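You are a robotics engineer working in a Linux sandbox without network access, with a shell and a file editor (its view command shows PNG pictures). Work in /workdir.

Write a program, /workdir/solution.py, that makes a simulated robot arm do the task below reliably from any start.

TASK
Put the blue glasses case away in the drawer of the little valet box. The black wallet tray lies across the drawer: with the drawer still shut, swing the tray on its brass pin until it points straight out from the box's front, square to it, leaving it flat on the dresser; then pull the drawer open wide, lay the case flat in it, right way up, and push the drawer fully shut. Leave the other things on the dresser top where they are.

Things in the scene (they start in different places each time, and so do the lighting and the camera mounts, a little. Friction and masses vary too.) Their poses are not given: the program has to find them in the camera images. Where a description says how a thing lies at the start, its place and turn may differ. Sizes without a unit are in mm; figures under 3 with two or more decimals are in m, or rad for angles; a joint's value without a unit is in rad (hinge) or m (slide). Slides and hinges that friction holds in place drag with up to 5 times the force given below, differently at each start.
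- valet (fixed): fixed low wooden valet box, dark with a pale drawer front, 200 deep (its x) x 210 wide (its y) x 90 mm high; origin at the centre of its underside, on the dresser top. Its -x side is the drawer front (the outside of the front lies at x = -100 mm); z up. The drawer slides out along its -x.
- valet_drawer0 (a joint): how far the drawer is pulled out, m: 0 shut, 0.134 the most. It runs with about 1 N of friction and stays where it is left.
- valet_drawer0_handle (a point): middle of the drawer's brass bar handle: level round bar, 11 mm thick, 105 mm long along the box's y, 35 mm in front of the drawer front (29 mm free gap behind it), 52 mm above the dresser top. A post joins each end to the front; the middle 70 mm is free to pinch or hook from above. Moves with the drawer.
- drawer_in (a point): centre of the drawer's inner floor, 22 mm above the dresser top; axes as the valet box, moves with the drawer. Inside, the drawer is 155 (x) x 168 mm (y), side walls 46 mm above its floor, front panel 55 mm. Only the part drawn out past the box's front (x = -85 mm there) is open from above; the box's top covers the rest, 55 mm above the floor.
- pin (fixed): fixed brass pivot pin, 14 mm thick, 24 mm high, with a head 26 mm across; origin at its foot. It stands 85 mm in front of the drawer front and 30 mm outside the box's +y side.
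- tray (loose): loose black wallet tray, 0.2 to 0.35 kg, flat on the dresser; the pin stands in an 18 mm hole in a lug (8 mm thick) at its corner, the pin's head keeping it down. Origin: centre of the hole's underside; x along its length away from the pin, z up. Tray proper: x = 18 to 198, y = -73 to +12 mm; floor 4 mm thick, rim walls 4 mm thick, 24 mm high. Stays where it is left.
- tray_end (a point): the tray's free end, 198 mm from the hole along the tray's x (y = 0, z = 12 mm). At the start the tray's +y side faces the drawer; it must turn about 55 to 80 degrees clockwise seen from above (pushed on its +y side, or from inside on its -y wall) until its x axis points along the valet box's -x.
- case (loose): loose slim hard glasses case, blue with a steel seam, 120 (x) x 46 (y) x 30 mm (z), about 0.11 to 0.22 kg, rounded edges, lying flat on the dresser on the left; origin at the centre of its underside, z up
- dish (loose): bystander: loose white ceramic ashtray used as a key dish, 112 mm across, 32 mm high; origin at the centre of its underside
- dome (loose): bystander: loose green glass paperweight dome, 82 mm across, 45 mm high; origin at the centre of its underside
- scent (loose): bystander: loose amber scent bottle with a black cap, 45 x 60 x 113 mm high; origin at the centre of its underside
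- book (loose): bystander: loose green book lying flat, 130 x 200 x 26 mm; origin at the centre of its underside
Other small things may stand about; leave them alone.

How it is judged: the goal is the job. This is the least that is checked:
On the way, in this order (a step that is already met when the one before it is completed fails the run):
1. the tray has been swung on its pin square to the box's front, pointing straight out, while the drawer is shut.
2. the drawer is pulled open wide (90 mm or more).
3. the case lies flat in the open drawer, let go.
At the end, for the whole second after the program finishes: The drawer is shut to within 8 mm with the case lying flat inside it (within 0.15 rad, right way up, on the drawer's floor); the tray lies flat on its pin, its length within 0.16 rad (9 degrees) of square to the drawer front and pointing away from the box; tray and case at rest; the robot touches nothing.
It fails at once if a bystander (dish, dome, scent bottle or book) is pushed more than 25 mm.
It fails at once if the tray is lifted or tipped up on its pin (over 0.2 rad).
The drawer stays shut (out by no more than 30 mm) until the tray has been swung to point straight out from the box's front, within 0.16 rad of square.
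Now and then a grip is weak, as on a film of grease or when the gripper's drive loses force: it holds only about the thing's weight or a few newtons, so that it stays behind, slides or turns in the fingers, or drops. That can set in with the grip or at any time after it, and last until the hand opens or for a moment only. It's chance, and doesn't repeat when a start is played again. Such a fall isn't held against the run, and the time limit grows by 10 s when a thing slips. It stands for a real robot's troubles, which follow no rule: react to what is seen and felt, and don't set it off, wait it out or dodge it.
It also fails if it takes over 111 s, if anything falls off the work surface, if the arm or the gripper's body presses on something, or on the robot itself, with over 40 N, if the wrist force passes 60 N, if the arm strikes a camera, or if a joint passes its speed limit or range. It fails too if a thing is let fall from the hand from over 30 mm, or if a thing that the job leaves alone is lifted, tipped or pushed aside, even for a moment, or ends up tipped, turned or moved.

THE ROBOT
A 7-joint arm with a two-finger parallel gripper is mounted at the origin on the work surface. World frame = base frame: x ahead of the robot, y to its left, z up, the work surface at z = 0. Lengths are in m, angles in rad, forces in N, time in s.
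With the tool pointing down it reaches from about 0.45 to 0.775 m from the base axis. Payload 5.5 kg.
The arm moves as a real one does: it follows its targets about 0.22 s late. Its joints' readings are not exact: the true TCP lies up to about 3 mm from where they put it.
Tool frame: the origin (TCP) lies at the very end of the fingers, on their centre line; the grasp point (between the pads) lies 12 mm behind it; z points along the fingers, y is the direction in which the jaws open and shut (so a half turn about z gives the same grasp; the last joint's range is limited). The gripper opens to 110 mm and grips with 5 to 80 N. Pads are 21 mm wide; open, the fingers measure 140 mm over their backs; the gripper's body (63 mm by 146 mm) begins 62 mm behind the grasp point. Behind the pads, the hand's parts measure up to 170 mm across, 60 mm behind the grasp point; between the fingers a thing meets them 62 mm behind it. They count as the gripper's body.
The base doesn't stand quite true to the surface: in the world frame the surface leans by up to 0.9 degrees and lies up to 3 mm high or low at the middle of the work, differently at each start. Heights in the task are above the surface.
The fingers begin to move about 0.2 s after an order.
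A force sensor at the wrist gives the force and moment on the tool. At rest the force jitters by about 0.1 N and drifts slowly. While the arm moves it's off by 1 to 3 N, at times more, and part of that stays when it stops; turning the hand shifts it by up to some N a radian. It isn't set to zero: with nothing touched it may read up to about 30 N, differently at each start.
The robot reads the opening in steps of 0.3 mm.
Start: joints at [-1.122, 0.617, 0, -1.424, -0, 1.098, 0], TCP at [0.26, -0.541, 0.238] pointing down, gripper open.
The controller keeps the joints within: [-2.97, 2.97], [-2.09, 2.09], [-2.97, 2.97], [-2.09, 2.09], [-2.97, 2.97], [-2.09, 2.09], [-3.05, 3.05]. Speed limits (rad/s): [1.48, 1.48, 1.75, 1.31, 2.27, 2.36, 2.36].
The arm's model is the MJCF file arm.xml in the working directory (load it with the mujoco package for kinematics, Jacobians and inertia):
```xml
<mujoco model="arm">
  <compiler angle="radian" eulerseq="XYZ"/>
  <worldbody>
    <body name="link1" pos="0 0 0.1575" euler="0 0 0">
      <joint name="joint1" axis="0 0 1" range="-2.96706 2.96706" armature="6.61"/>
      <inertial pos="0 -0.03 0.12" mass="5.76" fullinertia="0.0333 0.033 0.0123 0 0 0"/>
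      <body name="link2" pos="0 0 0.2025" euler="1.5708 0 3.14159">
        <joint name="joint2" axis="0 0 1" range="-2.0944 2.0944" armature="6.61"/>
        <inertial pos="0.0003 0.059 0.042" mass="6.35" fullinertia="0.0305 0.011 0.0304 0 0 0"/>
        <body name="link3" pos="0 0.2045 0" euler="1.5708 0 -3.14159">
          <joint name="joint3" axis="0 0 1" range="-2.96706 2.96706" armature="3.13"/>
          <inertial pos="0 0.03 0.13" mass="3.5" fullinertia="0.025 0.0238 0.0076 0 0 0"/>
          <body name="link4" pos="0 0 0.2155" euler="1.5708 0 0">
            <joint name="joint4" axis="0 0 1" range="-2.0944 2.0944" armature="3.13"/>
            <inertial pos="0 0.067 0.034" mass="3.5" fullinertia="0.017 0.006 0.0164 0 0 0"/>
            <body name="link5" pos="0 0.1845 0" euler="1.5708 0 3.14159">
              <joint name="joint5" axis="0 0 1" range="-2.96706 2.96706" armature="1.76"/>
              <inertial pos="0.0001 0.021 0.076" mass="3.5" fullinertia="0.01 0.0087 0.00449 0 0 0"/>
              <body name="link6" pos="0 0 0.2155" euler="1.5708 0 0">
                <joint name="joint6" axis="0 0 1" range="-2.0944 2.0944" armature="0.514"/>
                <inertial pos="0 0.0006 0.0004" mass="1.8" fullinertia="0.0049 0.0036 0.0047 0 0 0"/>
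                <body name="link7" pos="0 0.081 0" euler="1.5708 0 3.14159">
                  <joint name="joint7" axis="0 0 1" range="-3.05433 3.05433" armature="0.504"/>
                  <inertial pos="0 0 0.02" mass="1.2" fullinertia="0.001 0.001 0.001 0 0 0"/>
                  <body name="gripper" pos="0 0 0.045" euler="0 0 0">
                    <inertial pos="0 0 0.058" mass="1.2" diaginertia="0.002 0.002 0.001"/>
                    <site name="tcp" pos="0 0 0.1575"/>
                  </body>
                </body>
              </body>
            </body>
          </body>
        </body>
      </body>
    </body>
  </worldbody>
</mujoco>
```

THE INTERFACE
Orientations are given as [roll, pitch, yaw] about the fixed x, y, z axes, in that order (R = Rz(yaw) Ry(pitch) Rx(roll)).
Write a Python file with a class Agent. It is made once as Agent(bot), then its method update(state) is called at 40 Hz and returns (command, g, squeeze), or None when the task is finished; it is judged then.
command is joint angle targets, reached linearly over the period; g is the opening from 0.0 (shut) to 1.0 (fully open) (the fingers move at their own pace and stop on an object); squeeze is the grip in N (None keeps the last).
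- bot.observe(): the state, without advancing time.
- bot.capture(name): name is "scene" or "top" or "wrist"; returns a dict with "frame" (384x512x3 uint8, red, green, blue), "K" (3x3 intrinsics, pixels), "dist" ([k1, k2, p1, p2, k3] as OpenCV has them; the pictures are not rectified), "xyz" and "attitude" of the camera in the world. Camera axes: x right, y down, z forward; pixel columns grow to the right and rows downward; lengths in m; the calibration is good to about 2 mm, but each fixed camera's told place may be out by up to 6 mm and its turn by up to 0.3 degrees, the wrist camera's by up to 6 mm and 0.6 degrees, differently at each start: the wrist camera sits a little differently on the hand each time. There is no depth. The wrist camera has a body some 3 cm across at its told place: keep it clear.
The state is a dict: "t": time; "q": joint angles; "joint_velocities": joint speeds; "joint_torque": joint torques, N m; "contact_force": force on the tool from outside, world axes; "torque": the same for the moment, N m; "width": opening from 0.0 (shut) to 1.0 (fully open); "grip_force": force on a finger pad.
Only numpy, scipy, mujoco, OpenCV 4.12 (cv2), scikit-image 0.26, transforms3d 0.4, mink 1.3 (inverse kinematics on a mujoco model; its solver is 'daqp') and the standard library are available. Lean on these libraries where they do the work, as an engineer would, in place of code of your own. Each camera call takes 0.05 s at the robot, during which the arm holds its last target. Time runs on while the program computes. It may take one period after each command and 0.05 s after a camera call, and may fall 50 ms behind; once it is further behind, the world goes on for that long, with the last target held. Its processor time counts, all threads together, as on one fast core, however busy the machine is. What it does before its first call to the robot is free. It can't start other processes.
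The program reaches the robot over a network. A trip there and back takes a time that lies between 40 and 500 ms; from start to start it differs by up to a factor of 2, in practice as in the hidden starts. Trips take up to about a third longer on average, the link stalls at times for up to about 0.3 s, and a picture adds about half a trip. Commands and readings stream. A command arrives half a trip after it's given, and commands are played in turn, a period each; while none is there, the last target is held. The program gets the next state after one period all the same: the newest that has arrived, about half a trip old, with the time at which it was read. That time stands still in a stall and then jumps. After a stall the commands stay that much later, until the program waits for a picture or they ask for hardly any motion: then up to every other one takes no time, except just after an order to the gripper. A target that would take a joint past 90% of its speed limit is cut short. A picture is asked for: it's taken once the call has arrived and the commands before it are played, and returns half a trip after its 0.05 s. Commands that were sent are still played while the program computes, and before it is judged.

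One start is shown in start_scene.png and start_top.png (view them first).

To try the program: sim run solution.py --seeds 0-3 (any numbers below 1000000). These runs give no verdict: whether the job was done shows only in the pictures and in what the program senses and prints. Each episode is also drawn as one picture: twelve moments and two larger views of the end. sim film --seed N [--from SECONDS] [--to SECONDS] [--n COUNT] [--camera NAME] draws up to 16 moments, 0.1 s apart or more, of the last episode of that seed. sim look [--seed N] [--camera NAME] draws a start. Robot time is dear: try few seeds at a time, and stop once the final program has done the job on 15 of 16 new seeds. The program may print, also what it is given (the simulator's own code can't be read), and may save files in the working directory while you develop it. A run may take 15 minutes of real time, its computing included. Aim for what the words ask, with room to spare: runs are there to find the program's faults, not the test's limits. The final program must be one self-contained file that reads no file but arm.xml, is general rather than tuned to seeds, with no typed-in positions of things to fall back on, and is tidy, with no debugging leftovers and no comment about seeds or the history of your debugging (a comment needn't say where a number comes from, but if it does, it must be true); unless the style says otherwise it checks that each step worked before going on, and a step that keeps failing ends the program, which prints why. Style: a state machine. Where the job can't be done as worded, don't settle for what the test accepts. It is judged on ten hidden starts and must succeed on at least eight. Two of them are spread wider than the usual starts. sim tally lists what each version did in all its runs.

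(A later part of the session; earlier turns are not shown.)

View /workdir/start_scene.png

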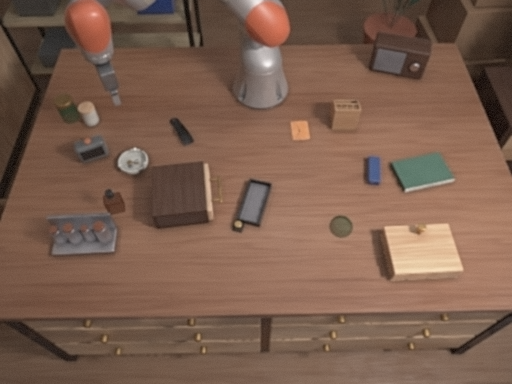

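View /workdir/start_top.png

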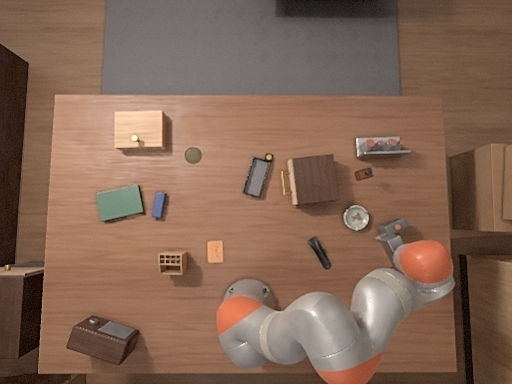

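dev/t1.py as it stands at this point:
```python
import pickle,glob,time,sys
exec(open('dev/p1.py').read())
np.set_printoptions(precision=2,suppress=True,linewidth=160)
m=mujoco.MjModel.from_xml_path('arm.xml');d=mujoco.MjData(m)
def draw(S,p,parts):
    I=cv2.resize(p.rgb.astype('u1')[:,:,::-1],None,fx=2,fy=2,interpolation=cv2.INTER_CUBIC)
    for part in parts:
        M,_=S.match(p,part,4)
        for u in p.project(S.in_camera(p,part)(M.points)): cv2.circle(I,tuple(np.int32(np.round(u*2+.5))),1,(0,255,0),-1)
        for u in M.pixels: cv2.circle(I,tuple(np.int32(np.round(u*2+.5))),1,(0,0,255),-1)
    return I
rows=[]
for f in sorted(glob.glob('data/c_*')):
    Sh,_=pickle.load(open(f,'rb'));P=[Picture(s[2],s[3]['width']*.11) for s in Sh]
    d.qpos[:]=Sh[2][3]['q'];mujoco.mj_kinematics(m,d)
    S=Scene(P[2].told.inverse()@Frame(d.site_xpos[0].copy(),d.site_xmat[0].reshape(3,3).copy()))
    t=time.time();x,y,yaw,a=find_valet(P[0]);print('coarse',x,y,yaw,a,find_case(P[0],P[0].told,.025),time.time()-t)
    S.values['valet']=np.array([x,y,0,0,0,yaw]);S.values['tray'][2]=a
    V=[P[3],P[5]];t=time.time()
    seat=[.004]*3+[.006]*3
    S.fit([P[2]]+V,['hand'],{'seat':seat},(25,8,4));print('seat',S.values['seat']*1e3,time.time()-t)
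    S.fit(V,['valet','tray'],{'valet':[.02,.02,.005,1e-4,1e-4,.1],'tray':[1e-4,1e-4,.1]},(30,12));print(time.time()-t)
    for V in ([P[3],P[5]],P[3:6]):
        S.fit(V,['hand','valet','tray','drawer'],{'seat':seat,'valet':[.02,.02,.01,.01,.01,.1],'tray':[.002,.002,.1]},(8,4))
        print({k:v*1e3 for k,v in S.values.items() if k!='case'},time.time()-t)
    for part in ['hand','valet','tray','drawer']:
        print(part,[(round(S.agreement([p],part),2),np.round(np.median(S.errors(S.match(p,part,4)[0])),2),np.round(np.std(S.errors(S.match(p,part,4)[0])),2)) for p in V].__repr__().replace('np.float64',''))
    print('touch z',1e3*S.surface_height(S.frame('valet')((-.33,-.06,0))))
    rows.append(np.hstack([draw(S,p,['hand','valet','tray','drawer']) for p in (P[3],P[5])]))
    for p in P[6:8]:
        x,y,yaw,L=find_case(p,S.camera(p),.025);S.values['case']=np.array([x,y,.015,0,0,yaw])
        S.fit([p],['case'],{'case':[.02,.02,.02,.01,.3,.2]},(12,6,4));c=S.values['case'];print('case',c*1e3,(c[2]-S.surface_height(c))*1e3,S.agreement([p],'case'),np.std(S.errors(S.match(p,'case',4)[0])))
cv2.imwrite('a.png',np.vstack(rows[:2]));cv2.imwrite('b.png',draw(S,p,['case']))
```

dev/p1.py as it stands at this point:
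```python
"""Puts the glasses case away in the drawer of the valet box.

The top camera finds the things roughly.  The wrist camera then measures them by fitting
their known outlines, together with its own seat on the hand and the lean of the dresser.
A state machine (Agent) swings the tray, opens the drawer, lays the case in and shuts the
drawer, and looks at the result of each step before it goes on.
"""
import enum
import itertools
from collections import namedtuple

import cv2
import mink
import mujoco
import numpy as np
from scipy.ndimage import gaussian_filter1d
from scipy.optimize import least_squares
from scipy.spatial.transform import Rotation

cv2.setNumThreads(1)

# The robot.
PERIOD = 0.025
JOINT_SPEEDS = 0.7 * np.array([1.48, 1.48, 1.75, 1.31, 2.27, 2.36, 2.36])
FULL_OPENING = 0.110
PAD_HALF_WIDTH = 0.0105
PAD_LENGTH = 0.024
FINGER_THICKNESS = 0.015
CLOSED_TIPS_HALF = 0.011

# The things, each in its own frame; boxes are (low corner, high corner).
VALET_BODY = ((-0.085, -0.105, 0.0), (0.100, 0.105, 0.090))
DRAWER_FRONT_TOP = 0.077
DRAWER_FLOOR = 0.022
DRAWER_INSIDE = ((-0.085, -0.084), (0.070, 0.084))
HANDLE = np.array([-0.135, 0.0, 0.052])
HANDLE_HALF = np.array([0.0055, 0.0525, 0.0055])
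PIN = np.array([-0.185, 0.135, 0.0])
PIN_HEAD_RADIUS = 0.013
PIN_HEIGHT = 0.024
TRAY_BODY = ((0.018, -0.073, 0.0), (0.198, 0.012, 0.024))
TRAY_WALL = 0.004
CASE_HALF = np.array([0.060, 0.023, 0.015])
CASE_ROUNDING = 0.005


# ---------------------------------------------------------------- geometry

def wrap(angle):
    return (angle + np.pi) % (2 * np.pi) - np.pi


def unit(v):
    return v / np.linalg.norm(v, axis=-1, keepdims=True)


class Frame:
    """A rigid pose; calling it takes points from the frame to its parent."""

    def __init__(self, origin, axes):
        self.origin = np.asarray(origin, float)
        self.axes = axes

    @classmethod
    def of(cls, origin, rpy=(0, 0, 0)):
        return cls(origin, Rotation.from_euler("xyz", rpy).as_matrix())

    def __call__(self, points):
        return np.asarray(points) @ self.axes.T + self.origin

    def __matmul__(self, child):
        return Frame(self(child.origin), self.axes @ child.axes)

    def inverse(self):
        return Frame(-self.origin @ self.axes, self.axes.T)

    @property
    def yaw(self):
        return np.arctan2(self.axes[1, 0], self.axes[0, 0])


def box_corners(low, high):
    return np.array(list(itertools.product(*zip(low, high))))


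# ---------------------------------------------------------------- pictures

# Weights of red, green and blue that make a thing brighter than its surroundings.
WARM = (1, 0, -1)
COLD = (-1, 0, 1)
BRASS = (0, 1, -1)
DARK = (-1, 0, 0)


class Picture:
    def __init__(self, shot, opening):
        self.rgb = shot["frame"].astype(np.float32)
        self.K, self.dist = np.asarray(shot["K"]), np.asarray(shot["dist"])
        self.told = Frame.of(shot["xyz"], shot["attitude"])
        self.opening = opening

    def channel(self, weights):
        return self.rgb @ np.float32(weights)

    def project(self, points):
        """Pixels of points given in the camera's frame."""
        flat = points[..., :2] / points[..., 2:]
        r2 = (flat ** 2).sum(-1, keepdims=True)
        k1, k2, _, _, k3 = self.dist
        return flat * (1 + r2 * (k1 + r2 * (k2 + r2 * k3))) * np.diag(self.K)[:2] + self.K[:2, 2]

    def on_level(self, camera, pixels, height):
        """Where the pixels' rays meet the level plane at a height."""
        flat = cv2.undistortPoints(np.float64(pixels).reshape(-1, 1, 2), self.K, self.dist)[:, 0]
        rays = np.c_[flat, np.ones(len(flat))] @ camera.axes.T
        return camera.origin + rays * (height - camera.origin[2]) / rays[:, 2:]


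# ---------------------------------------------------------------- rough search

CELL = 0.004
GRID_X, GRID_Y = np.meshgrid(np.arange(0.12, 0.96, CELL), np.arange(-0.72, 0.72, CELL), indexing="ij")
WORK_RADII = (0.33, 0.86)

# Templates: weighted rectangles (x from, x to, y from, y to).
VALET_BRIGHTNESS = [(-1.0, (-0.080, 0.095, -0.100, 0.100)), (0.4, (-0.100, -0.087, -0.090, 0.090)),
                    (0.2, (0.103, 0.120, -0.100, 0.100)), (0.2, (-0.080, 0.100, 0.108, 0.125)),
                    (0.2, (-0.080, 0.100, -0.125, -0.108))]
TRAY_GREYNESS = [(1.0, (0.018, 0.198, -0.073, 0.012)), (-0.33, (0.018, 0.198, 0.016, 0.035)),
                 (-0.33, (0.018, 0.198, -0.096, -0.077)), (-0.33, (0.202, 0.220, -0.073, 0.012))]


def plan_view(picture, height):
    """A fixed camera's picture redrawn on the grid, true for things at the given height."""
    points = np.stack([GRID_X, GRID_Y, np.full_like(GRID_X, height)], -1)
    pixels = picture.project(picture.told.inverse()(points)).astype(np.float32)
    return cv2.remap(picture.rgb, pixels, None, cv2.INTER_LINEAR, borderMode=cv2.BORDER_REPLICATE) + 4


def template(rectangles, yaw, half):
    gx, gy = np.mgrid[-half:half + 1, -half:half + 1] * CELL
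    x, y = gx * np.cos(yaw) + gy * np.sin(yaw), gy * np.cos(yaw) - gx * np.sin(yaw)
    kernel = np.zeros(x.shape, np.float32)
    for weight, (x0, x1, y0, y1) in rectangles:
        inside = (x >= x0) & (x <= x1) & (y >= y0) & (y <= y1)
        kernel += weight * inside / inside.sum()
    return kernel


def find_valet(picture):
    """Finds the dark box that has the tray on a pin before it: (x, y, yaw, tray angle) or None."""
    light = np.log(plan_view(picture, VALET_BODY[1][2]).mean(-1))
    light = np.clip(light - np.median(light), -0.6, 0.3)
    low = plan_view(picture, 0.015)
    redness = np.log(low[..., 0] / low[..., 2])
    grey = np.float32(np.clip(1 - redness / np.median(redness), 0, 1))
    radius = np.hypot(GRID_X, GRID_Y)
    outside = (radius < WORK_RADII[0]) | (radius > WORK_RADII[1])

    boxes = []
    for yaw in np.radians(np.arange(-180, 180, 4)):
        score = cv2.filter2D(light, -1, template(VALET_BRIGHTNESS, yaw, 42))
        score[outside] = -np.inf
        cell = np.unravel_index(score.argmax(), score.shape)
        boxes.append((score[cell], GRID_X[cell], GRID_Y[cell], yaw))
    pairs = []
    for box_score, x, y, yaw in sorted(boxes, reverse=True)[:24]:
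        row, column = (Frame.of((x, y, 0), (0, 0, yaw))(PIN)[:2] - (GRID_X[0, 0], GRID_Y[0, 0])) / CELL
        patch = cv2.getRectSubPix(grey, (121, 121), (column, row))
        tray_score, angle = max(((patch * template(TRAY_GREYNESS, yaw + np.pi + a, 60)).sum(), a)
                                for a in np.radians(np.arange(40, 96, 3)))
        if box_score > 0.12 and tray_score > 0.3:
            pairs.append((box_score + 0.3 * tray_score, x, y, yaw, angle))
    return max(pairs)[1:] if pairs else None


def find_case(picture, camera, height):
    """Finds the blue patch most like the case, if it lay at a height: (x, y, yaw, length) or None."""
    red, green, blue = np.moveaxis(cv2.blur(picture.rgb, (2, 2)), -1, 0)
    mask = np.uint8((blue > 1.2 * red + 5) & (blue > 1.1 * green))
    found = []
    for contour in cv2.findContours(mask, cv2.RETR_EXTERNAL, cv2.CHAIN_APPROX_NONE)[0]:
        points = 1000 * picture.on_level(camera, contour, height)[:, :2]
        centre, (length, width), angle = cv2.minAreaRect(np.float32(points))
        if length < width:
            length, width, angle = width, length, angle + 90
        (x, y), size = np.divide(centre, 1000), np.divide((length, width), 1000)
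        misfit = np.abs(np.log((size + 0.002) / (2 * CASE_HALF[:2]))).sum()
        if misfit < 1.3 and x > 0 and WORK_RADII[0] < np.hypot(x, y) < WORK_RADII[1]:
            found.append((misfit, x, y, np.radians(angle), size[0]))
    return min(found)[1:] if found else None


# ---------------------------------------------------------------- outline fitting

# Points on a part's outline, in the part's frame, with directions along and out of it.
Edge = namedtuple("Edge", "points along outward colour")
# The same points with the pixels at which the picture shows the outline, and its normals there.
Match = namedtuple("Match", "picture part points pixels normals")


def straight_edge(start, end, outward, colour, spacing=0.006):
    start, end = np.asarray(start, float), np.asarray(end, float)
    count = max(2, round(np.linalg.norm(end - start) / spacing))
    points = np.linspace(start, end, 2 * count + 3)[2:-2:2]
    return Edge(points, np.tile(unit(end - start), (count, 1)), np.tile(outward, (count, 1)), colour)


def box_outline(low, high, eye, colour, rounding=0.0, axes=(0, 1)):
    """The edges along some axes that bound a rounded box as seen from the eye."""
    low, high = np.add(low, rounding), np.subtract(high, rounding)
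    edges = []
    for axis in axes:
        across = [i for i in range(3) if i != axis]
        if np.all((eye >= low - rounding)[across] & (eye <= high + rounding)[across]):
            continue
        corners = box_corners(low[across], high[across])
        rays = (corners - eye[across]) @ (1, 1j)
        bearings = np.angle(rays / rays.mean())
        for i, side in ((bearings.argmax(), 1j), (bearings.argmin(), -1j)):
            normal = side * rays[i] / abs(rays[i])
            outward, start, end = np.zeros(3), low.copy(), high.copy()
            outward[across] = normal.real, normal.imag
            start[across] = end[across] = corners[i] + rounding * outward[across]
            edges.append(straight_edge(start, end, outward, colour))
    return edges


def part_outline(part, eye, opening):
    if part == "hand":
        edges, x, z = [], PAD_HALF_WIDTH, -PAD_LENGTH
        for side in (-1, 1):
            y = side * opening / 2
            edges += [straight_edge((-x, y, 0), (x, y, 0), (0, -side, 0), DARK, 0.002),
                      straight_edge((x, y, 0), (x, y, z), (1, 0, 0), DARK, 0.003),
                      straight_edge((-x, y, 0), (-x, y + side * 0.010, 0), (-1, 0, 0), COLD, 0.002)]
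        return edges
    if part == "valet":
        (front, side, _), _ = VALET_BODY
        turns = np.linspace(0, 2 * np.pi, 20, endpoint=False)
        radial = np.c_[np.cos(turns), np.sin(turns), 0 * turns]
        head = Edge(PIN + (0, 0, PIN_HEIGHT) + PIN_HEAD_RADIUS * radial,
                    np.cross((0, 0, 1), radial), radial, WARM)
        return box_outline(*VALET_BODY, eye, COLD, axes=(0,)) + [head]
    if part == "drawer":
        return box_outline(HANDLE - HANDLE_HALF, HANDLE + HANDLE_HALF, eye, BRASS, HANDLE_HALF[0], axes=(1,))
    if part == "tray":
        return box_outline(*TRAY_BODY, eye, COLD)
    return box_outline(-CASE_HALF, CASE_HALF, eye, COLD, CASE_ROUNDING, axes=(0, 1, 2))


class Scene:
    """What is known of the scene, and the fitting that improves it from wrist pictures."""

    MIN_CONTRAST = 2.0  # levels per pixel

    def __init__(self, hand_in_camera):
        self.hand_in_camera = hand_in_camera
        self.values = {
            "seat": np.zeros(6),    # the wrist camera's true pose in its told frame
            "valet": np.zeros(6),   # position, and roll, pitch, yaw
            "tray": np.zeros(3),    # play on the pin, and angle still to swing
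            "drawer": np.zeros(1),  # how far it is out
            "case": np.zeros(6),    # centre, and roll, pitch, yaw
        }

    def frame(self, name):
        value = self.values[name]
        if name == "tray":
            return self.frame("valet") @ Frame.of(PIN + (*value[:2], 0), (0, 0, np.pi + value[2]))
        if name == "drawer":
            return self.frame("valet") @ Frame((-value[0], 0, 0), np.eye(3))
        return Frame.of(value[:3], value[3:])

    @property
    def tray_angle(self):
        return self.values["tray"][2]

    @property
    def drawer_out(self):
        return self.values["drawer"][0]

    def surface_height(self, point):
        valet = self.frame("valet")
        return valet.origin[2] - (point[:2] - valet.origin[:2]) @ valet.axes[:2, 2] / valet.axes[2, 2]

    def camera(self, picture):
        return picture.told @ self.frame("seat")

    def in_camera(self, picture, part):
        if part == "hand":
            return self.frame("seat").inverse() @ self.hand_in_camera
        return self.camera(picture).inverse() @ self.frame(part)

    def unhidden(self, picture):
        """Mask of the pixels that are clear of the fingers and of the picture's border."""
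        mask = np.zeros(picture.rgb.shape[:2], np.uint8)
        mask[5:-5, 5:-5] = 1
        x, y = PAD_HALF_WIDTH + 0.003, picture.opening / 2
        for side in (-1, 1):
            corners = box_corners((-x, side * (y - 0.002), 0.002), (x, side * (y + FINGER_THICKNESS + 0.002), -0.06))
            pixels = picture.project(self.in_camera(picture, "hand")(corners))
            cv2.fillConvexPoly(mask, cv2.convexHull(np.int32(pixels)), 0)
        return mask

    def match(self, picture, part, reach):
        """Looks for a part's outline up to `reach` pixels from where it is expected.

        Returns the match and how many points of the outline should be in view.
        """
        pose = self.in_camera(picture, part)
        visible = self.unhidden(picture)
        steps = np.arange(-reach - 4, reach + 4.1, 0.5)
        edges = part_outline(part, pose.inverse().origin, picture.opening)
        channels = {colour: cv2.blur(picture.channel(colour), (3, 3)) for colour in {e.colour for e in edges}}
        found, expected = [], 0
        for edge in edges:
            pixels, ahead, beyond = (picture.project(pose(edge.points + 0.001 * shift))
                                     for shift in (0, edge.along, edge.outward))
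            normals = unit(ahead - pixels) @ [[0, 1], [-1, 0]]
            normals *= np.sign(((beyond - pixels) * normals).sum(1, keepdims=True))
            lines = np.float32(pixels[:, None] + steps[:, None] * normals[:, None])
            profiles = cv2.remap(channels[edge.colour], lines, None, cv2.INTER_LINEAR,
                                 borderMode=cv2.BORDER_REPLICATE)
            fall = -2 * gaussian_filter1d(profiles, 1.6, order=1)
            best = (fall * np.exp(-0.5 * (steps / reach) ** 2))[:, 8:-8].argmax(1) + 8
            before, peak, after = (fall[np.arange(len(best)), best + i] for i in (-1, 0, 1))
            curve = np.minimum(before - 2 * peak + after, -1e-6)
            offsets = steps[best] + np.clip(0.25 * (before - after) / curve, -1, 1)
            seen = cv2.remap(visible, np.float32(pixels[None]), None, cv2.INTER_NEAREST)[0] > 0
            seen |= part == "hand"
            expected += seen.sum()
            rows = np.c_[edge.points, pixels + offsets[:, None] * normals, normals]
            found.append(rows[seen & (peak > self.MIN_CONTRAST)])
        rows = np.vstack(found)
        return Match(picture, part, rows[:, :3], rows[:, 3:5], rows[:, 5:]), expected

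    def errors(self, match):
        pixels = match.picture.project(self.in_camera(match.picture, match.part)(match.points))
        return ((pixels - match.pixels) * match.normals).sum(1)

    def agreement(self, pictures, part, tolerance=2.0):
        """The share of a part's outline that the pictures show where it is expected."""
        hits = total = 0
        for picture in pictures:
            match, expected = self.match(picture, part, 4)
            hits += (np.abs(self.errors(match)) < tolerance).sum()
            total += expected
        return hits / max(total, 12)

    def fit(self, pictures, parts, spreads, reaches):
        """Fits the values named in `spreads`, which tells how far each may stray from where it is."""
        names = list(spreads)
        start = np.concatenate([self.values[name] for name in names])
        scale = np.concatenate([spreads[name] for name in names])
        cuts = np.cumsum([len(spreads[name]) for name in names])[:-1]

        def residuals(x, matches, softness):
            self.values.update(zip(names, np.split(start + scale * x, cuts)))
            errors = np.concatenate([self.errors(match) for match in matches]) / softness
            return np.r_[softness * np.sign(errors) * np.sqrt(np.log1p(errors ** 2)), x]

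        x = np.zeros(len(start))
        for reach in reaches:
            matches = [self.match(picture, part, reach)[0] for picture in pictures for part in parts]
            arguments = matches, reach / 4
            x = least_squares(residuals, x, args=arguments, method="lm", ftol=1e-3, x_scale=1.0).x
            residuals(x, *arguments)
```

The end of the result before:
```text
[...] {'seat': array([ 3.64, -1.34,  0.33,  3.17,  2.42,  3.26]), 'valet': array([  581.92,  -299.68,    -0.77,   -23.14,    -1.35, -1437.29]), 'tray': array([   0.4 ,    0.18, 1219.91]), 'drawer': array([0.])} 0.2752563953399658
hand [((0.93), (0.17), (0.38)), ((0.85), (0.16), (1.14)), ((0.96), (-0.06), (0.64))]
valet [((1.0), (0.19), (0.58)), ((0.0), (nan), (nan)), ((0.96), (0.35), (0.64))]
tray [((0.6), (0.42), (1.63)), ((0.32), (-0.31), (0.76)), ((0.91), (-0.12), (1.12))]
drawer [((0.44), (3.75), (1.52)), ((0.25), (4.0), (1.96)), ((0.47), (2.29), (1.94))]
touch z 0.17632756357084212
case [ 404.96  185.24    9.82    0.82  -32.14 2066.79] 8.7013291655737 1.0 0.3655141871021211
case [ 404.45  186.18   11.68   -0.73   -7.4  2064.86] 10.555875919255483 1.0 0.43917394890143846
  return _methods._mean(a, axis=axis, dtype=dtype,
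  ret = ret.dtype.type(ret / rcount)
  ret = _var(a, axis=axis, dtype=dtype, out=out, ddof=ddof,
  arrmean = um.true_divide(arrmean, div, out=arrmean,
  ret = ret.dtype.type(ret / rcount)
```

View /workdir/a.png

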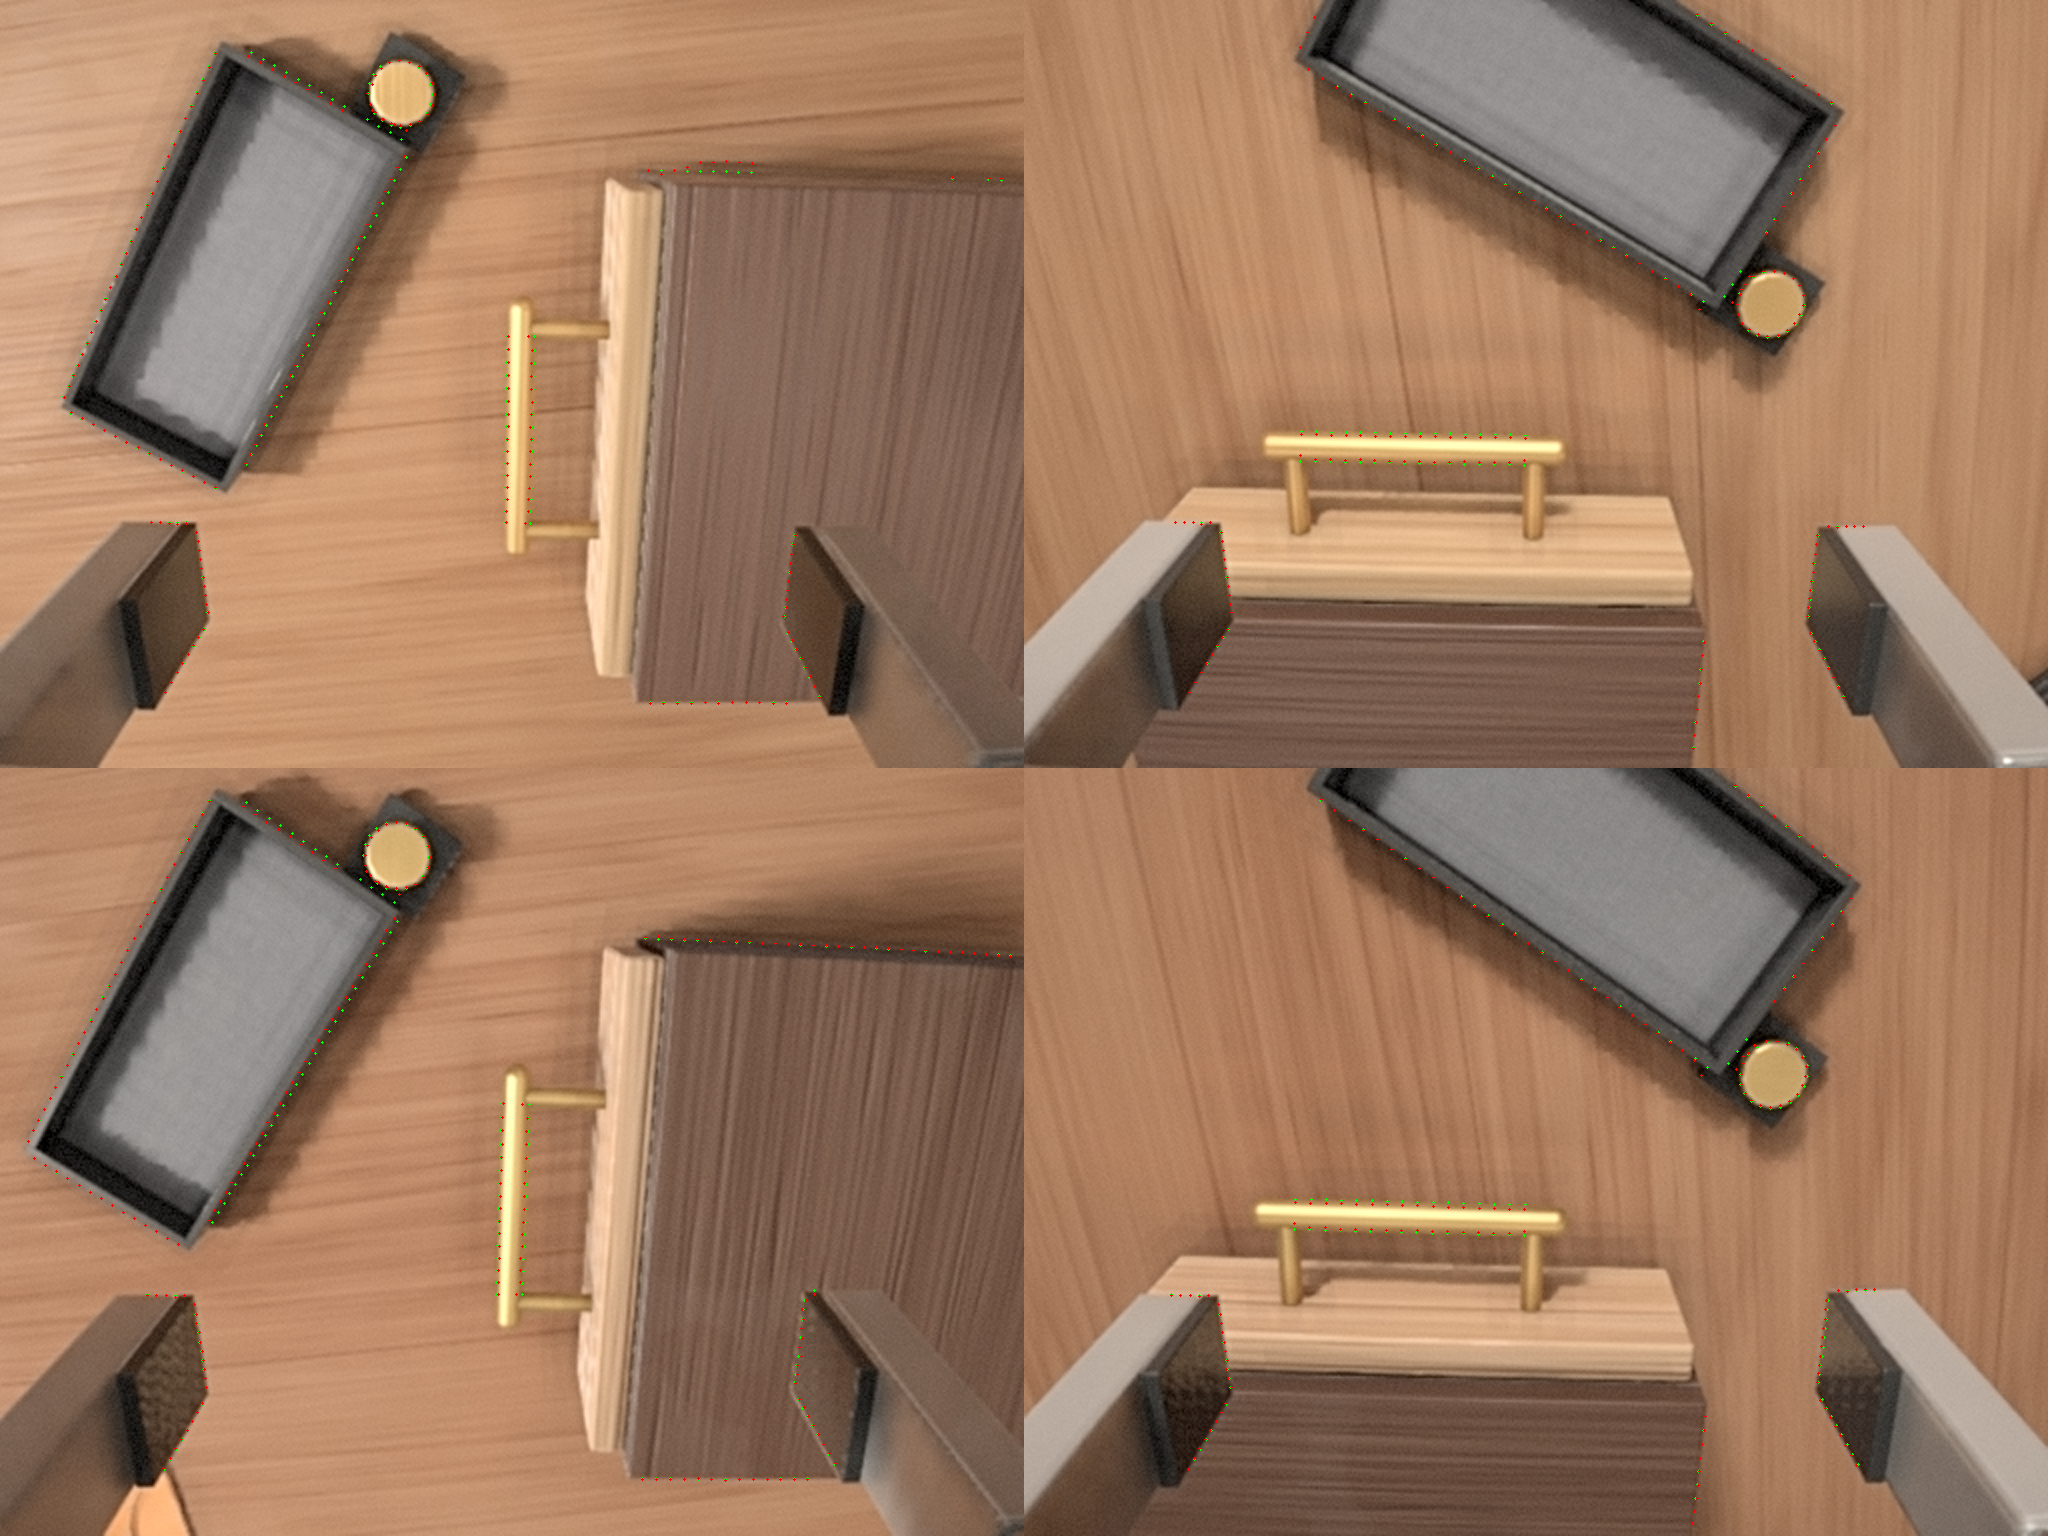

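```bash
cd /workdir; sed -i "s/np.vstack(rows\[:2\])/np.vstack(rows[2:])/" dev/t1.py; python dev/t1.py >/dev/null 2>&1
```

View /workdir/a.png

View /workdir/b.png

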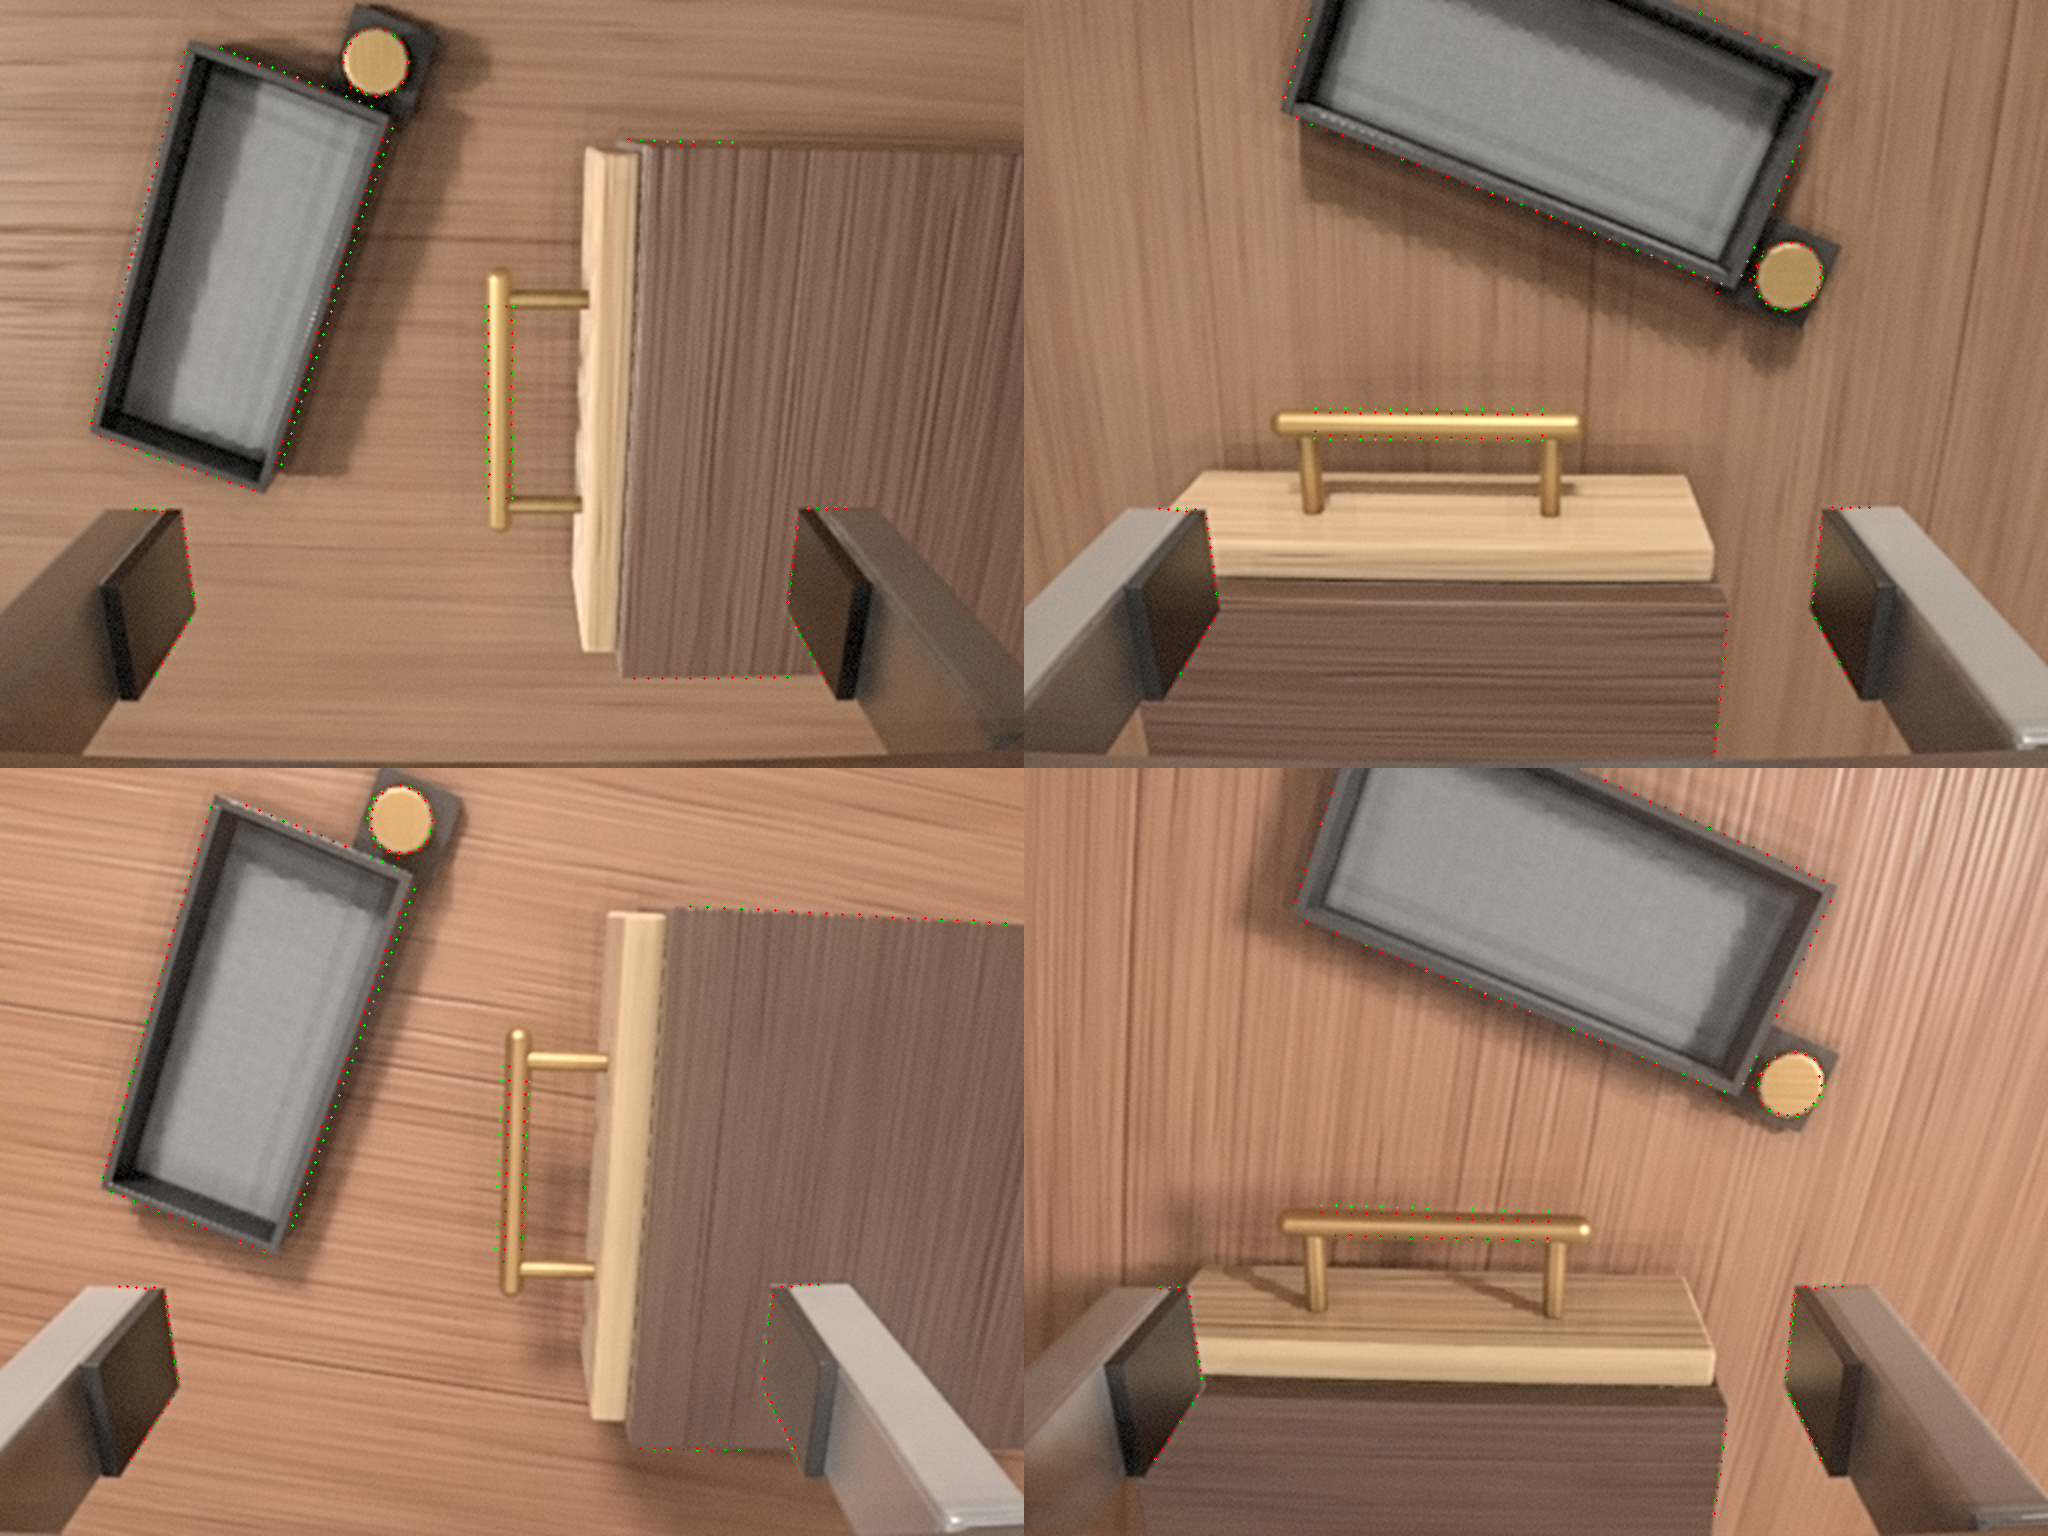

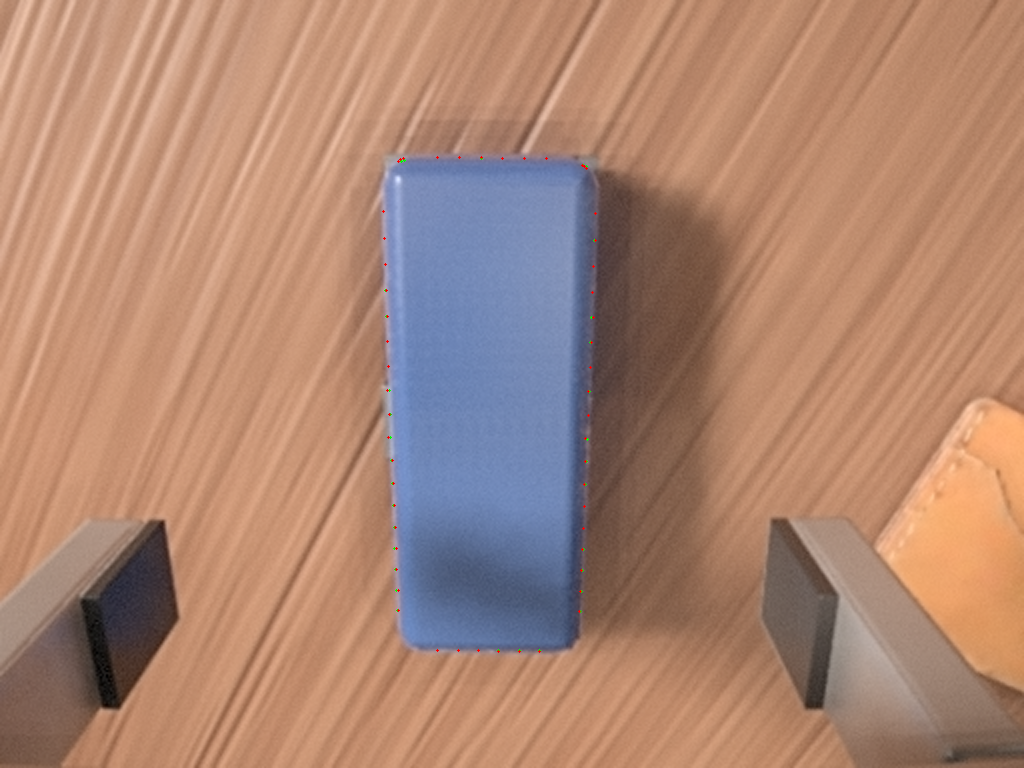

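```bash
cd /workdir; python - <<'E'
s=open('dev/p1.py').read()
s=s.replace('''        (front, side, _), _ = VALET_BODY
''','')
s=s.replace('''return box_outline(*VALET_BODY, eye, COLD, axes=(0,)) + [head]''','''return upper(box_outline(*VALET_BODY, eye, COLD, axes=(0,))) + [head]''')
s=s.replace('''        return box_outline(HANDLE - HANDLE_HALF, HANDLE + HANDLE_HALF, eye, BRASS, HANDLE_HALF[0], axes=(1,))
''','''        return box_outline(HANDLE - HANDLE_HALF, HANDLE + HANDLE_HALF, eye, BRASS, HANDLE_HALF[0], axes=(1,))
    if part == "joint":
        x, z = JX, DRAWER_FRONT_TOP
        return [straight_edge((x, -0.095, z), (x, 0.095, z), (1, 0, 0), PALE)]
''')
s=s.replace("return box_outline(*TRAY_BODY, eye, COLD)","return upper(box_outline(*TRAY_BODY, eye, COLD))")
s=s.replace('''def part_outline''','''def upper(edges):
    """Leaves out the edges on the dresser, which shadows and reflections blur."""
    return [edge for edge in edges if edge.points[0, 2] > 0]


def part_outline''')
s=s.replace("DARK = (-1, 0, 0)","DARK = (-1, 0, 0)\nPALE = (1, 0, 0)\nJX=-.086")
s=s.replace('if name == "drawer":','if name in ("drawer", "joint"):')
s=s.replace('''        return self.rgb @ np.float32(weights)''','''        mixed = self.rgb @ np.float32(weights)
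        return 150 * mixed / (self.rgb[..., 1] + 20) if weights is BRASS else mixed''')
s=s.replace("found, expected = [], 0","found, expected = [np.zeros((0, 7))], 0")
open('dev/p1.py','w').write(s)
s=open('dev/t1.py').read()
s=s.replace("['hand','valet','tray','drawer']","['hand','valet','tray','drawer','joint']").replace("        print({k:v*1e3","        print('tz',1e3*S.surface_height(S.frame('valet')((-.33,-.06,0))),{k:v*1e3")
open('dev/t1.py','w').write(s)
E
python dev/t1.py 2>/dev/null
```

```text
coarse 0.5000000000000003 -0.1879999999999995 -1.6755160819145565 1.064650843716541 (np.float64(0.4656231994628906), np.float64(0.3844895324707031), np.float64(0.9528976135789547), np.float64(0.09922065734863281)) 0.3643324375152588
seat [-0.66 -2.96 -2.16  2.85 -2.39 -4.64] 0.027817487716674805
0.06403470039367676
```

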